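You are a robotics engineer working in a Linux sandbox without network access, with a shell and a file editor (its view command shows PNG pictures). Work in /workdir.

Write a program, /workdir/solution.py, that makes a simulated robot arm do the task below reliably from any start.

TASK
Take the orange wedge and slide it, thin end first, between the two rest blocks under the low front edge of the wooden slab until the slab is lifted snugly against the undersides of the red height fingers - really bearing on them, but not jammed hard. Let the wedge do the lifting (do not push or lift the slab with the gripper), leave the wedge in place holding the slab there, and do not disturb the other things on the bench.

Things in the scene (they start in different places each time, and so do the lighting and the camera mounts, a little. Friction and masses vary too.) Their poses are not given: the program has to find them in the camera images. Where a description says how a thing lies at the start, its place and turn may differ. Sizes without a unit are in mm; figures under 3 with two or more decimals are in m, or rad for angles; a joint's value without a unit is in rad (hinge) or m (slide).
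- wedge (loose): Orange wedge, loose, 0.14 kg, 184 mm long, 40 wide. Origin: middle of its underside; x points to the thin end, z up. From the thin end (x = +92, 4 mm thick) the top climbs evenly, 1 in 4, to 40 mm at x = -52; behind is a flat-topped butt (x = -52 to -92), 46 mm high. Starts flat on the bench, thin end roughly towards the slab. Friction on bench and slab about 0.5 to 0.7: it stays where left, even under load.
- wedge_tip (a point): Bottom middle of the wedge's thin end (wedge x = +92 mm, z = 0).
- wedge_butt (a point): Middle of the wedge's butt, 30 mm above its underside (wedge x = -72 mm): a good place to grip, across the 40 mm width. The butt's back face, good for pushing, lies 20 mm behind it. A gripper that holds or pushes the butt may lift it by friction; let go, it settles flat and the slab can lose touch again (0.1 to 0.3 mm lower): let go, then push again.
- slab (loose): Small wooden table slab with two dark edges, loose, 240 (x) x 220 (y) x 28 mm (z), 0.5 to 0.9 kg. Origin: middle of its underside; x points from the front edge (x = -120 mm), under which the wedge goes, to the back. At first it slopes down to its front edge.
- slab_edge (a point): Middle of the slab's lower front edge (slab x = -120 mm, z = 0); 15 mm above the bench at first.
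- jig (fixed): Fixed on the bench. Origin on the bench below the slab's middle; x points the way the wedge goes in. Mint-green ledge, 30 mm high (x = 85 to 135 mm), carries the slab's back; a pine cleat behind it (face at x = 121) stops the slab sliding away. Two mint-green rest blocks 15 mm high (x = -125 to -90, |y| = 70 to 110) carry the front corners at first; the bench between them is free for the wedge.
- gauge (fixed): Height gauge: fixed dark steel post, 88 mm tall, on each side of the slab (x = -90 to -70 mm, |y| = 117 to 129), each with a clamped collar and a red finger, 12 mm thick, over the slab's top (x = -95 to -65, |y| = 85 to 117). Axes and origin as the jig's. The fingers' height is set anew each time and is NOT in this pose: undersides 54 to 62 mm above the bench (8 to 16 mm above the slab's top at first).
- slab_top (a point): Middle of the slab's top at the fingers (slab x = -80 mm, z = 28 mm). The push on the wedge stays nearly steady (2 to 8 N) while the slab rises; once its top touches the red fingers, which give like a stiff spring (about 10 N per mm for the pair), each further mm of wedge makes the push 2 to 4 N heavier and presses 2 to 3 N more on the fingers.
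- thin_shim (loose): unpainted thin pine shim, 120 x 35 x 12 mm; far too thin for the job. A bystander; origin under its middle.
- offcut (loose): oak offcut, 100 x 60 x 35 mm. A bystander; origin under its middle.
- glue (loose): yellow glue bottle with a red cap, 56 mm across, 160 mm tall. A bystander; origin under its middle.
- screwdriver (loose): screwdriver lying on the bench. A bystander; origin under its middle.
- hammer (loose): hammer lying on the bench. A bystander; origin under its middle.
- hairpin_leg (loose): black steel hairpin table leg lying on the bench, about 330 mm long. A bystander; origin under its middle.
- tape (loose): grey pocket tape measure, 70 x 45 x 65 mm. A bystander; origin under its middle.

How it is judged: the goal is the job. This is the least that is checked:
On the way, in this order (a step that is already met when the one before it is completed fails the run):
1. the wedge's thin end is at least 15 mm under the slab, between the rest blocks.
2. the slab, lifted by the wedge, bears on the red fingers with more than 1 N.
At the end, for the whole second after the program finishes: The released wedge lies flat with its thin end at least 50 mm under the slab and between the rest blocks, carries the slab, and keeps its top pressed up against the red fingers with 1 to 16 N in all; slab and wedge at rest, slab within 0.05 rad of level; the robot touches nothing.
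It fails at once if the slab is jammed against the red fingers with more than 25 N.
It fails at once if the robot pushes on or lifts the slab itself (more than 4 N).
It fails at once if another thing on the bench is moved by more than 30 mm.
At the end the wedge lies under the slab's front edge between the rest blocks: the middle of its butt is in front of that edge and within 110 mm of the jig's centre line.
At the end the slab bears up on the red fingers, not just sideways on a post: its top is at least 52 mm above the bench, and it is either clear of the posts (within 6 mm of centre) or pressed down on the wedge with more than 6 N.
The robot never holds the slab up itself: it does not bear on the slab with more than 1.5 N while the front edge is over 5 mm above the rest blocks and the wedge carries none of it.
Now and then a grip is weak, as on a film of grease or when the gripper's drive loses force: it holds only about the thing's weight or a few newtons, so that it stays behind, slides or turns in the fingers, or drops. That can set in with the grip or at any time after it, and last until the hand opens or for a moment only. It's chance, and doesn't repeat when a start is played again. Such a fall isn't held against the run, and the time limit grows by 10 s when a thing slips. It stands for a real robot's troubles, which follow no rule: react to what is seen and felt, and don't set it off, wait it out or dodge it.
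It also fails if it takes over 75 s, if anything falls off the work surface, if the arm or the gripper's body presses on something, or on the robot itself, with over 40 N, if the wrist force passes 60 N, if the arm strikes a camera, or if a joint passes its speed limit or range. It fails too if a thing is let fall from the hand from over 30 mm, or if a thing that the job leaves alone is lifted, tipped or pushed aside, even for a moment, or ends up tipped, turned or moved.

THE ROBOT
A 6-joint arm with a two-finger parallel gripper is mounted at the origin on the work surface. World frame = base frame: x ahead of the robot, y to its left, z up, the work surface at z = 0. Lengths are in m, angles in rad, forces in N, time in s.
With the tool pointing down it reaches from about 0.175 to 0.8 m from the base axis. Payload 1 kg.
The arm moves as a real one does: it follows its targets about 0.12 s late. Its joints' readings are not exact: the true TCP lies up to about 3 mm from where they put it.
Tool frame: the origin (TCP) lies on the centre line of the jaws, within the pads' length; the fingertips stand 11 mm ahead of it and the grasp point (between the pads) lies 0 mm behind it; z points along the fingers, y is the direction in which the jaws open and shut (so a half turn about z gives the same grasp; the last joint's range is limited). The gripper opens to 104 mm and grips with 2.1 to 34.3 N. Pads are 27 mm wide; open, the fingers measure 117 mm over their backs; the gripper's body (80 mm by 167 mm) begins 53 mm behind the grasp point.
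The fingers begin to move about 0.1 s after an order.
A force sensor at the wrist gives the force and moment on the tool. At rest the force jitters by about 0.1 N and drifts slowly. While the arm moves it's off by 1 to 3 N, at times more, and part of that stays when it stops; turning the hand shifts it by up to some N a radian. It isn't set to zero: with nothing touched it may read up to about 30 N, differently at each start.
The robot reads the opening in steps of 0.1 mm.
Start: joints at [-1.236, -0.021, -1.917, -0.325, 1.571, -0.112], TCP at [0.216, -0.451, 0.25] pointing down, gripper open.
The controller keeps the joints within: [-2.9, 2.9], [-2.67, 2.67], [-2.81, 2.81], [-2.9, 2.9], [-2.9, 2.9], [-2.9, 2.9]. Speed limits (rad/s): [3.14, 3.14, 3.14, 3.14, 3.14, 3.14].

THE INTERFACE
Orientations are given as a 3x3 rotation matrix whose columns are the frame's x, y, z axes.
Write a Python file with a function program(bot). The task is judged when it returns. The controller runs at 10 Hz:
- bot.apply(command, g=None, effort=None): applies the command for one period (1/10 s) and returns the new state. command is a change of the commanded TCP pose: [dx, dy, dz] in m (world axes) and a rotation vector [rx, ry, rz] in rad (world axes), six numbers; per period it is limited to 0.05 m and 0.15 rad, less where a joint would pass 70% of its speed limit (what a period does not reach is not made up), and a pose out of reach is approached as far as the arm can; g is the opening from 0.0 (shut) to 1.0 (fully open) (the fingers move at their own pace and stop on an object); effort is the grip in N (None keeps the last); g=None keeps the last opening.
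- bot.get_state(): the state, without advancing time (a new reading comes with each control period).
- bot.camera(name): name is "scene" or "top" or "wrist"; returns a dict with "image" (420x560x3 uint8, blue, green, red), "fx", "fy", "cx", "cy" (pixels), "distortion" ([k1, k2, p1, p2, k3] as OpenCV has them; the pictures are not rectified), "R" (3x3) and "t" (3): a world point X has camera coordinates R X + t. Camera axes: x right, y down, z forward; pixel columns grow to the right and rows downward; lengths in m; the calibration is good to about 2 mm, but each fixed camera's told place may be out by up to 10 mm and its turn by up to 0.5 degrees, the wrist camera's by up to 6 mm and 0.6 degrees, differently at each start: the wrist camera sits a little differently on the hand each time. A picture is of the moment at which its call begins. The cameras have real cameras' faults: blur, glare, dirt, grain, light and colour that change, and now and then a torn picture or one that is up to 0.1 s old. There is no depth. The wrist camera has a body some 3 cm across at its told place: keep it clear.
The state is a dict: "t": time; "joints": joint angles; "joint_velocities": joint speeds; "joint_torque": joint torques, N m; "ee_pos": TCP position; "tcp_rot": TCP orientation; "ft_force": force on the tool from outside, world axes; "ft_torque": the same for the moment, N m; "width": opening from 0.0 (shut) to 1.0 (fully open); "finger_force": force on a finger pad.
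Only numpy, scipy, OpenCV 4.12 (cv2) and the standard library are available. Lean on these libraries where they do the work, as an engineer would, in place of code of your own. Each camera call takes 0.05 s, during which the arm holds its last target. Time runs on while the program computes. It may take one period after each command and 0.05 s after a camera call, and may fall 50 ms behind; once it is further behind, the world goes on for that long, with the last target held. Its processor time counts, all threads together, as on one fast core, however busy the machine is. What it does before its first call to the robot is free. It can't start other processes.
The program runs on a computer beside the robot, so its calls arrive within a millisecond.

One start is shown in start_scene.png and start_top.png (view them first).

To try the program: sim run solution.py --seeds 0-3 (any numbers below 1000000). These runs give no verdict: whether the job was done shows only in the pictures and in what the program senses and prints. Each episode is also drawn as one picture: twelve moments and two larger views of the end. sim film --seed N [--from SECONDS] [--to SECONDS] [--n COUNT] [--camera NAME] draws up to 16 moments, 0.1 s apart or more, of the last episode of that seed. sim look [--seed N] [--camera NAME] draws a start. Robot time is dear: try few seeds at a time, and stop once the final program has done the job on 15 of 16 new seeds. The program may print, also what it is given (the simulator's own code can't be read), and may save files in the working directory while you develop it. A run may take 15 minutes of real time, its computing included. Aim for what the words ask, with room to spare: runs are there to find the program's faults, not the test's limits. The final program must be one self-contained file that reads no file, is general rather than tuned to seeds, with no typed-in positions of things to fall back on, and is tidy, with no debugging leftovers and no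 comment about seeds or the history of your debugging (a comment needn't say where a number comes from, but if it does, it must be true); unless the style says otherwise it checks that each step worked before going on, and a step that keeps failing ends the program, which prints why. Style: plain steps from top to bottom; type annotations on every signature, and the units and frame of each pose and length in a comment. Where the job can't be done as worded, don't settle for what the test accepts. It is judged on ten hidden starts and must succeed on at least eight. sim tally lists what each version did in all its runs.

View /workdir/start_scene.png

View /workdir/start_top.png

```bash
cd /workdir; ls -la; sim --help; sim run --help; sim look --help; sim film --help; nproc; python3 -V
```

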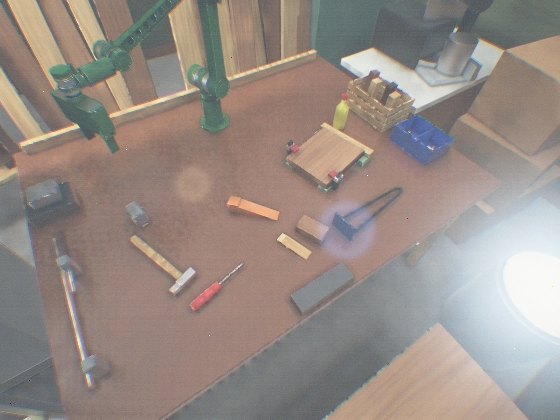

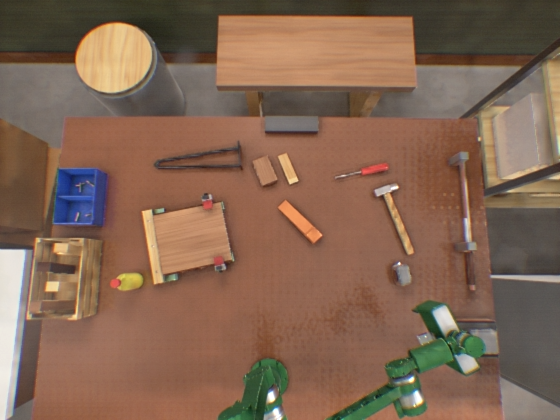

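```text
total 644
drwxr-xr-x  3 agent agent   4096 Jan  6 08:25 .
drwxr-xr-x 23 root  root    4096 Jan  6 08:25 ..
drwxr-xr-x  2 agent agent   4096 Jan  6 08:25 pics
-rw-r--r--  1 agent agent 347365 Jan  1  1970 start_scene.png
-rw-r--r--  1 agent agent 296352 Jan  1  1970 start_top.png
usage: sim [-h] {run,look,film,tally} ...

positional arguments:
  {run,look,film,tally}

options:
  -h, --help            show this help message and exit
usage: sim run [-h] [--seeds SEEDS] [--film] program

positional arguments:
  program

options:
  -h, --help     show this help message and exit
  --seeds SEEDS
  --film
usage: sim look [-h] [--seed SEED] [--camera CAMERA]

options:
  -h, --help       show this help message and exit
  --seed SEED
  --camera CAMERA
usage: sim film [-h] [--seed SEED] [--from START] [--to STOP] [--n N]
                [--camera CAMERA]

options:
  -h, --help       show this help message and exit
  --seed SEED
  --from START
  --to STOP
  --n N
  --camera CAMERA
4
Python 3.13.15
```

```bash
cd /workdir; for s in 1 2 3 4 5 6; do sim look --seed $s --camera top; done; sim look --seed 1 --camera wrist; sim look --seed 1; ls pics; python3 -c "import cv2,scipy,numpy;print(cv2.__version__,scipy.__version__,numpy.__version__)"; python3 -c "import matplotlib"
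```

```text
picture: /workdir/pics/look_1.png
picture: /workdir/pics/look_2.png
picture: /workdir/pics/look_3.png
picture: /workdir/pics/look_4.png
picture: /workdir/pics/look_5.png
picture: /workdir/pics/look_6.png
picture: /workdir/pics/look_7.png
picture: /workdir/pics/look_8.png
look_1.png
look_2.png
look_3.png
look_4.png
look_5.png
look_6.png
look_7.png
look_8.png
4.12.0 1.16.1 2.3.5
Traceback (most recent call last):
  File "<string>", line 1, in <module>
    import matplotlib
ModuleNotFoundError: No module named 'matplotlib'
```

```bash
cd /workdir; python3 -c "
import cv2,numpy as np
im=[cv2.imread(f'pics/look_{i}.png') for i in range(1,9)]
print([i.shape for i in im])
im=[cv2.resize(i,(560,420)) for i in im]+[im[0][:420,:560]*0]
cv2.imwrite('m.png',np.vstack([np.hstack(im[i:i+3]) for i in (0,3,6)]))"
```

View /workdir/m.png

```text
[(420, 560, 3), (420, 560, 3), (420, 560, 3), (420, 560, 3), (420, 560, 3), (420, 560, 3), (420, 560, 3), (420, 560, 3)]
```

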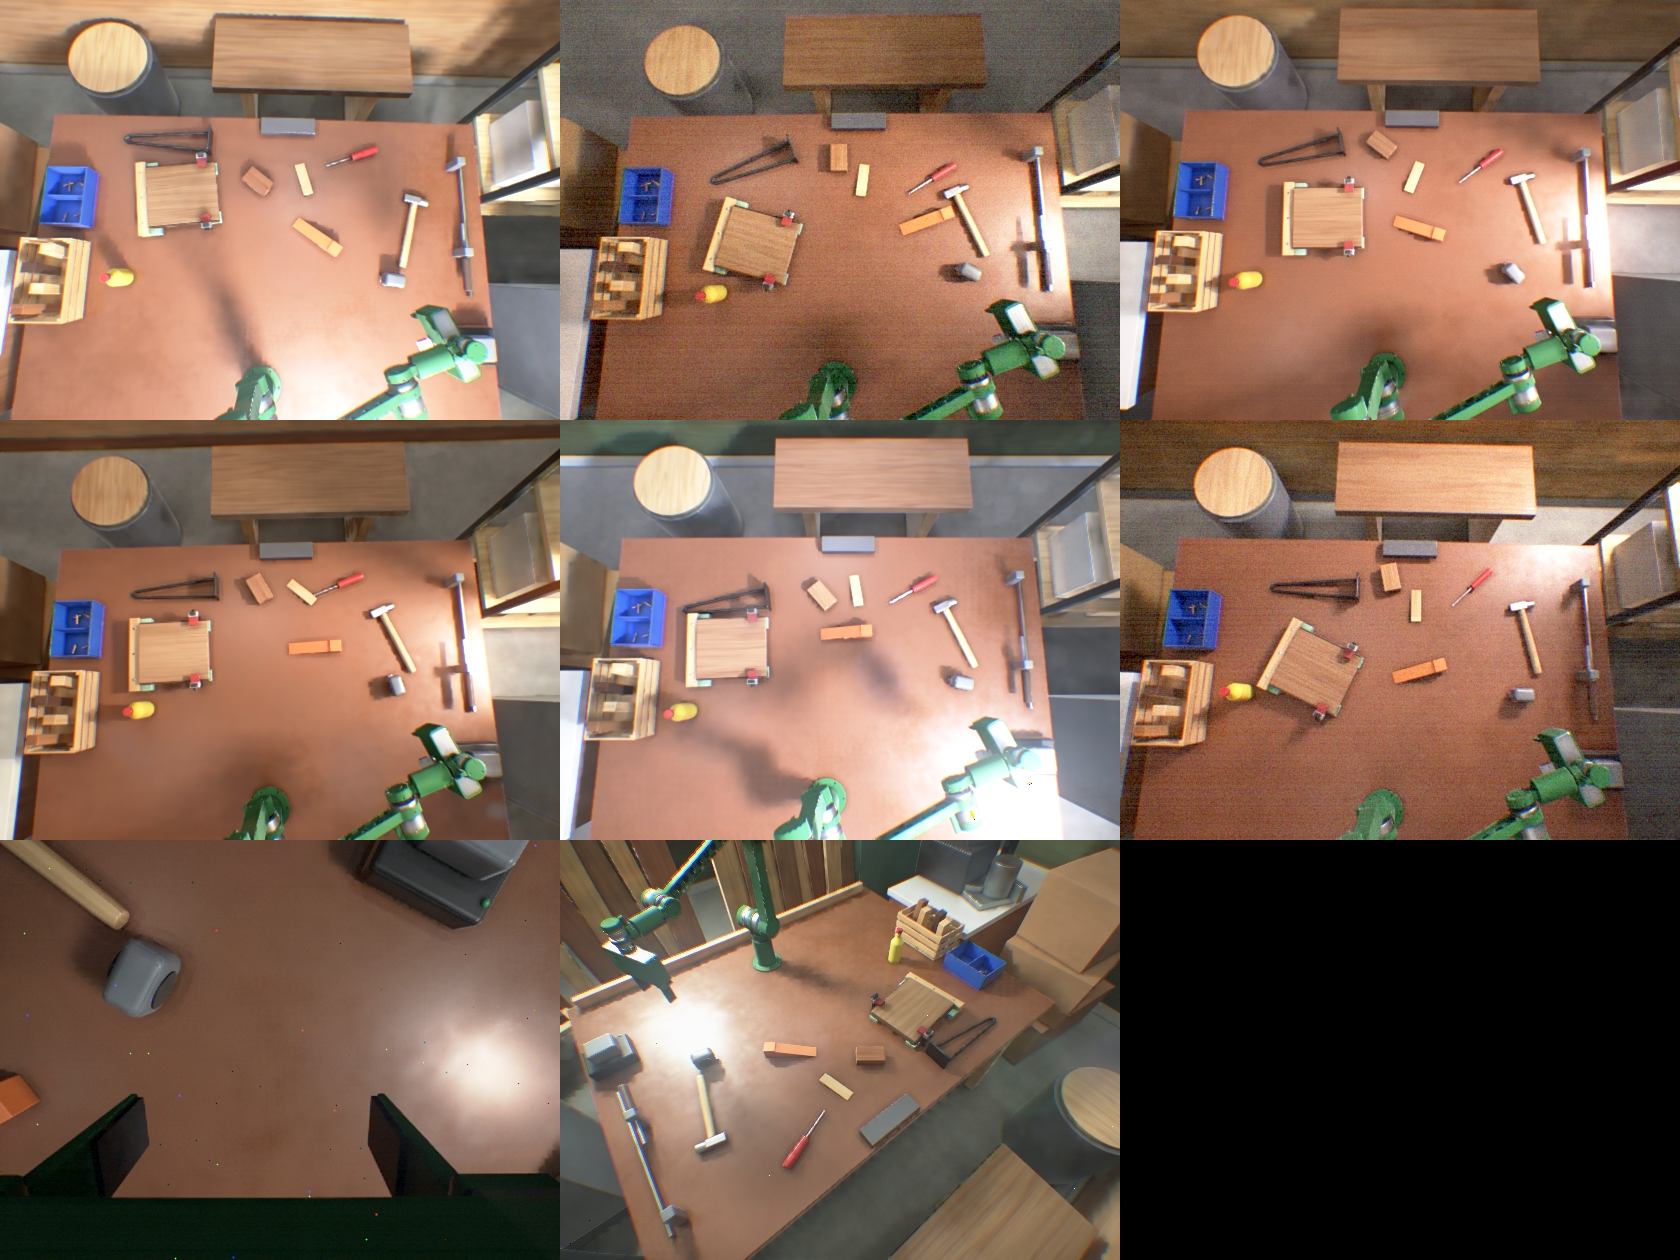

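```bash
cd /workdir; mkdir -p looks data; for s in $(seq 10 45); do p=$(sim look --seed $s --camera top | awk '{print $2}'); cp $p looks/top_$s.png; done; python3 -c "
import cv2,numpy as np
im=[]
for s in range(10,46):
    i=cv2.imread(f'looks/top_{s}.png')[110:320,110:430].copy(); cv2.putText(i,str(s),(2,15),0,.5,(255,255,255)); im.append(i)
cv2.imwrite('m.png',np.vstack([np.hstack(im[i:i+6]) for i in range(0,36,6)]))"
cat > probe.py <<'E'
import numpy as np, pickle, cv2
from scipy.spatial.transform import Rotation as Ro
def program(bot):
    s=bot.get_state(); print(s)
    for n in ('top','scene','wrist'):
        c=bot.camera(n); print(n,{k:v for k,v in c.items() if k!='image'}, 'pos',-np.array(c['R']).T@c['t'])
    R=np.array(s['tcp_rot']); print('cam in tool',R.T@(-np.array(c['R']).T@c['t']-s['ee_pos']), R.T@np.array(c['R']).T)
E
sim run probe.py --seeds 1
```

View /workdir/m.png

```text
seed 1: ran (1.45 s)
  peaks (forces smoothed over 0.04 s; joint_speed as a share of its limit): {'wrist_N': 0.28, 'joint_speed': 0.0}
  printed:
    {'t': 0.0, 'joints': array([-1.23573317, -0.01916721, -1.92031641, -0.32011807,  1.57240223,
           -0.11181492]), 'joint_velocities': array([-0.00085806, -0.00063969,  0.00025583, -0.00902883,  0.00396009,
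            0.00311637]), 'joint_torque': array([ 0.06360474, -8.38599842,  9.16018412, -1.86923875,  0.05086274,
            0.05729145]), 'ee_pos': array([ 0.215658  , -0.44881204,  0.24610118]), 'tcp_rot': array([[ 0.43213564, -0.90180673, -0.00184884],
           [-0.90175327, -0.43213092,  0.01019352],
           [-0.00999153, -0.00273779, -0.99994634]]), 'ft_force': array([ 0.70549817, -4.72581749, -2.11408924]), 'ft_torque': array([0.01502628, 0.00484424, 0.00161565]), 'finger_force': 0.0, 'width': 1.0003470213996528}
    top {'fx': 342.83375, 'fy': 342.37875, 'cx': 279.4825, 'cy': 208.345, 'distortion': array([-0.05131,  0.06301, -0.00028,  0.00131, -0.0217 ]), 'R': array([[ 0.01428667, -0.99962345,  0.02342745],
           [-0.98330665, -0.01829623, -0.18103392],
           [ 0.18139439, -0.02045   , -0.98319778]]), 't': array([-0.05180612,  0.58280441,  1.120857  ])} pos [ 0.37049842 -0.01820197  1.20874517]
    scene {'fx': 296.63374999999996, 'fy': 295.83750000000003, 'cx': 276.90125, 'cy': 203.38375, 'distortion': array([ 0.057, -0.05 ,  0.   ,  0.   ,  0.   ]), 'R': array([[ 0.60580902,  0.7955609 , -0.00884767],
           [ 0.64349645, -0.49649309, -0.58258642],
           [-0.46787578,  0.34724267, -0.8127206 ]]), 't': array([-0.32782096, -0.38566078,  1.39044097])} pos [ 1.0973219  -0.41349681  0.90245884]
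    wrist {'fx': 343.14875, 'fy': 342.6675, 'cx': 283.3675, 'cy': 213.245, 'distortion': array([-5.228e-02,  5.812e-02, -8.000e-05,  1.440e-03, -1.937e-02]), 'R': array([[-0.90210093, -0.43151585, -0.00282572],
           [-0.41633294,  0.86860092,  0.26869934],
           [-0.1134936 ,  0.24357037, -0.96321995]]), 't': array([-0.00673787,  0.4445404 ,  0.519734  ])} pos [ 0.23798505 -0.51562749  0.38115141]
    cam in tool [ 0.06855001  0.0083686  -0.13576535] [[-6.80904345e-04 -9.65860732e-01 -2.59060964e-01]
     [ 9.99999764e-01 -6.33114714e-04 -2.67904286e-04]
     [ 9.47429219e-05 -2.59061085e-01  9.65860935e-01]]
1 run
```

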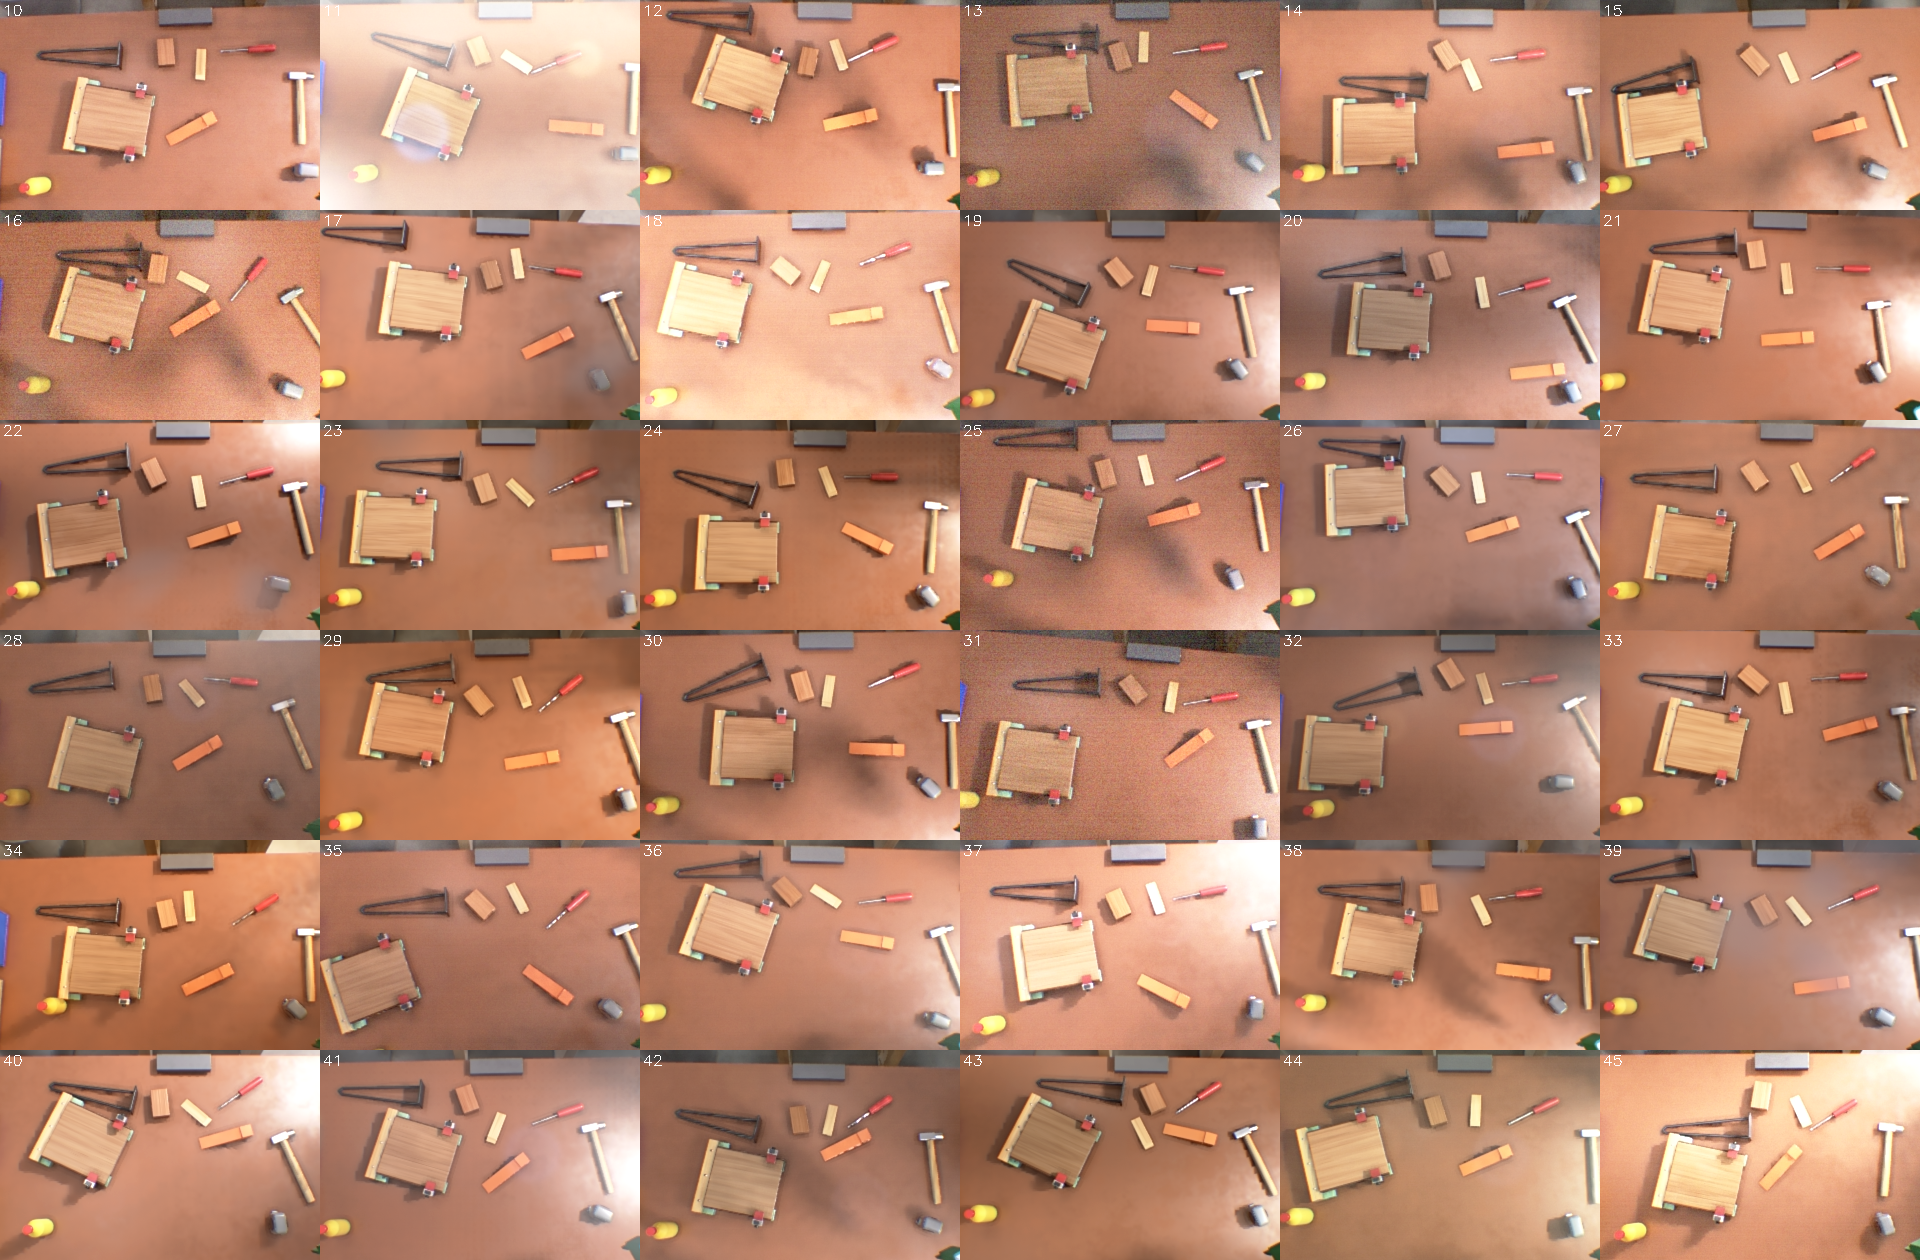

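```bash
cd /workdir; for s in $(seq 46 81) 1 2 3 4 5 6; do p=$(sim look --seed $s --camera top | awk '{print $2}'); cp $p looks/top_$s.png; done
cat > v0.py <<'E'
import numpy as np, cv2
TOP=dict(fx=342.83,fy=342.38,cx=279.48,cy=208.3,distortion=np.array([-0.05131,0.06301,-0.00028,0.00131,-0.0217]),R=np.array([[0.01428667,-0.99962345,0.02342745],[-0.98330665,-0.01829623,-0.18103392],[0.18139439,-0.02045,-0.98319778]]),t=np.array([-0.05180612,0.58280441,1.120857]))
def project(cam,P):
    p=P@cam['R'].T+cam['t']; x=p[...,0]/p[...,2]; y=p[...,1]/p[...,2]
    k1,k2,p1,p2,k3=cam['distortion']; r=x*x+y*y; g=1+r*(k1+r*(k2+r*k3))
    return np.stack([cam['fx']*(x*g+2*p1*x*y+p2*(r+2*x*x))+cam['cx'],cam['fy']*(y*g+p1*(r+2*y*y)+2*p2*x*y)+cam['cy']],-1)
def ortho(cam,x0,y0,nx,ny,res,z):
    X,Y=np.meshgrid(x0+res*np.arange(nx),y0+res*np.arange(ny))
    uv=project(cam,np.stack([X,Y,0*X+z],-1)).astype(np.float32)
    return cv2.remap(cam['image'],uv,None,cv2.INTER_LINEAR,borderMode=cv2.BORDER_REPLICATE).astype(np.float32)
def box(res,th,x0,x1,y0,y1,n):
    g=(np.arange(2*n+1)-n)*res; X,Y=np.meshgrid(g,g); u=X*np.cos(th)+Y*np.sin(th); v=-X*np.sin(th)+Y*np.cos(th)
    f=lambda a,l,h:np.clip(np.minimum(a-l,h-a)/res+.5,0,1)
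    k=(f(u,x0,x1)*f(v,y0,y1)).astype(np.float32); return k/k.sum()
res=.004;x0,y0,nx,ny=.15,-.55,165,275
def jig(cam):
    o=ortho(cam,x0,y0,nx,ny,res,.07); red=o[...,2]-2*o[...,1]+o[...,0]
    f=cv2.blur(red,(6,6))-cv2.blur(red,(15,15))
    return o,red
def wedge(cam):
    o=ortho(cam,x0,y0,nx,ny,res,.025)
    return o,o[...,2]-o[...,0]
if __name__=='__main__':
    ims=[]
    for s in (1,11,13,18,31,37,39,45):
        cam=dict(TOP,image=cv2.imread(f'looks/top_{s}.png'))
        o,red=jig(cam); _,w=wedge(cam)
        g=lambda a:cv2.cvtColor(np.clip((a-np.median(a))*1.5+128,0,255).astype(np.uint8),8)
        ims.append(np.vstack([a.transpose(1,0,2)[::-1,::-1] for a in (o.astype(np.uint8),g(red),g(w),g(o[...,1]-o[...,0]))]))
    cv2.imwrite('m.png',np.vstack([np.hstack(ims[:4]),np.hstack(ims[4:])]))
E
python3 v0.py
```

View /workdir/m.png

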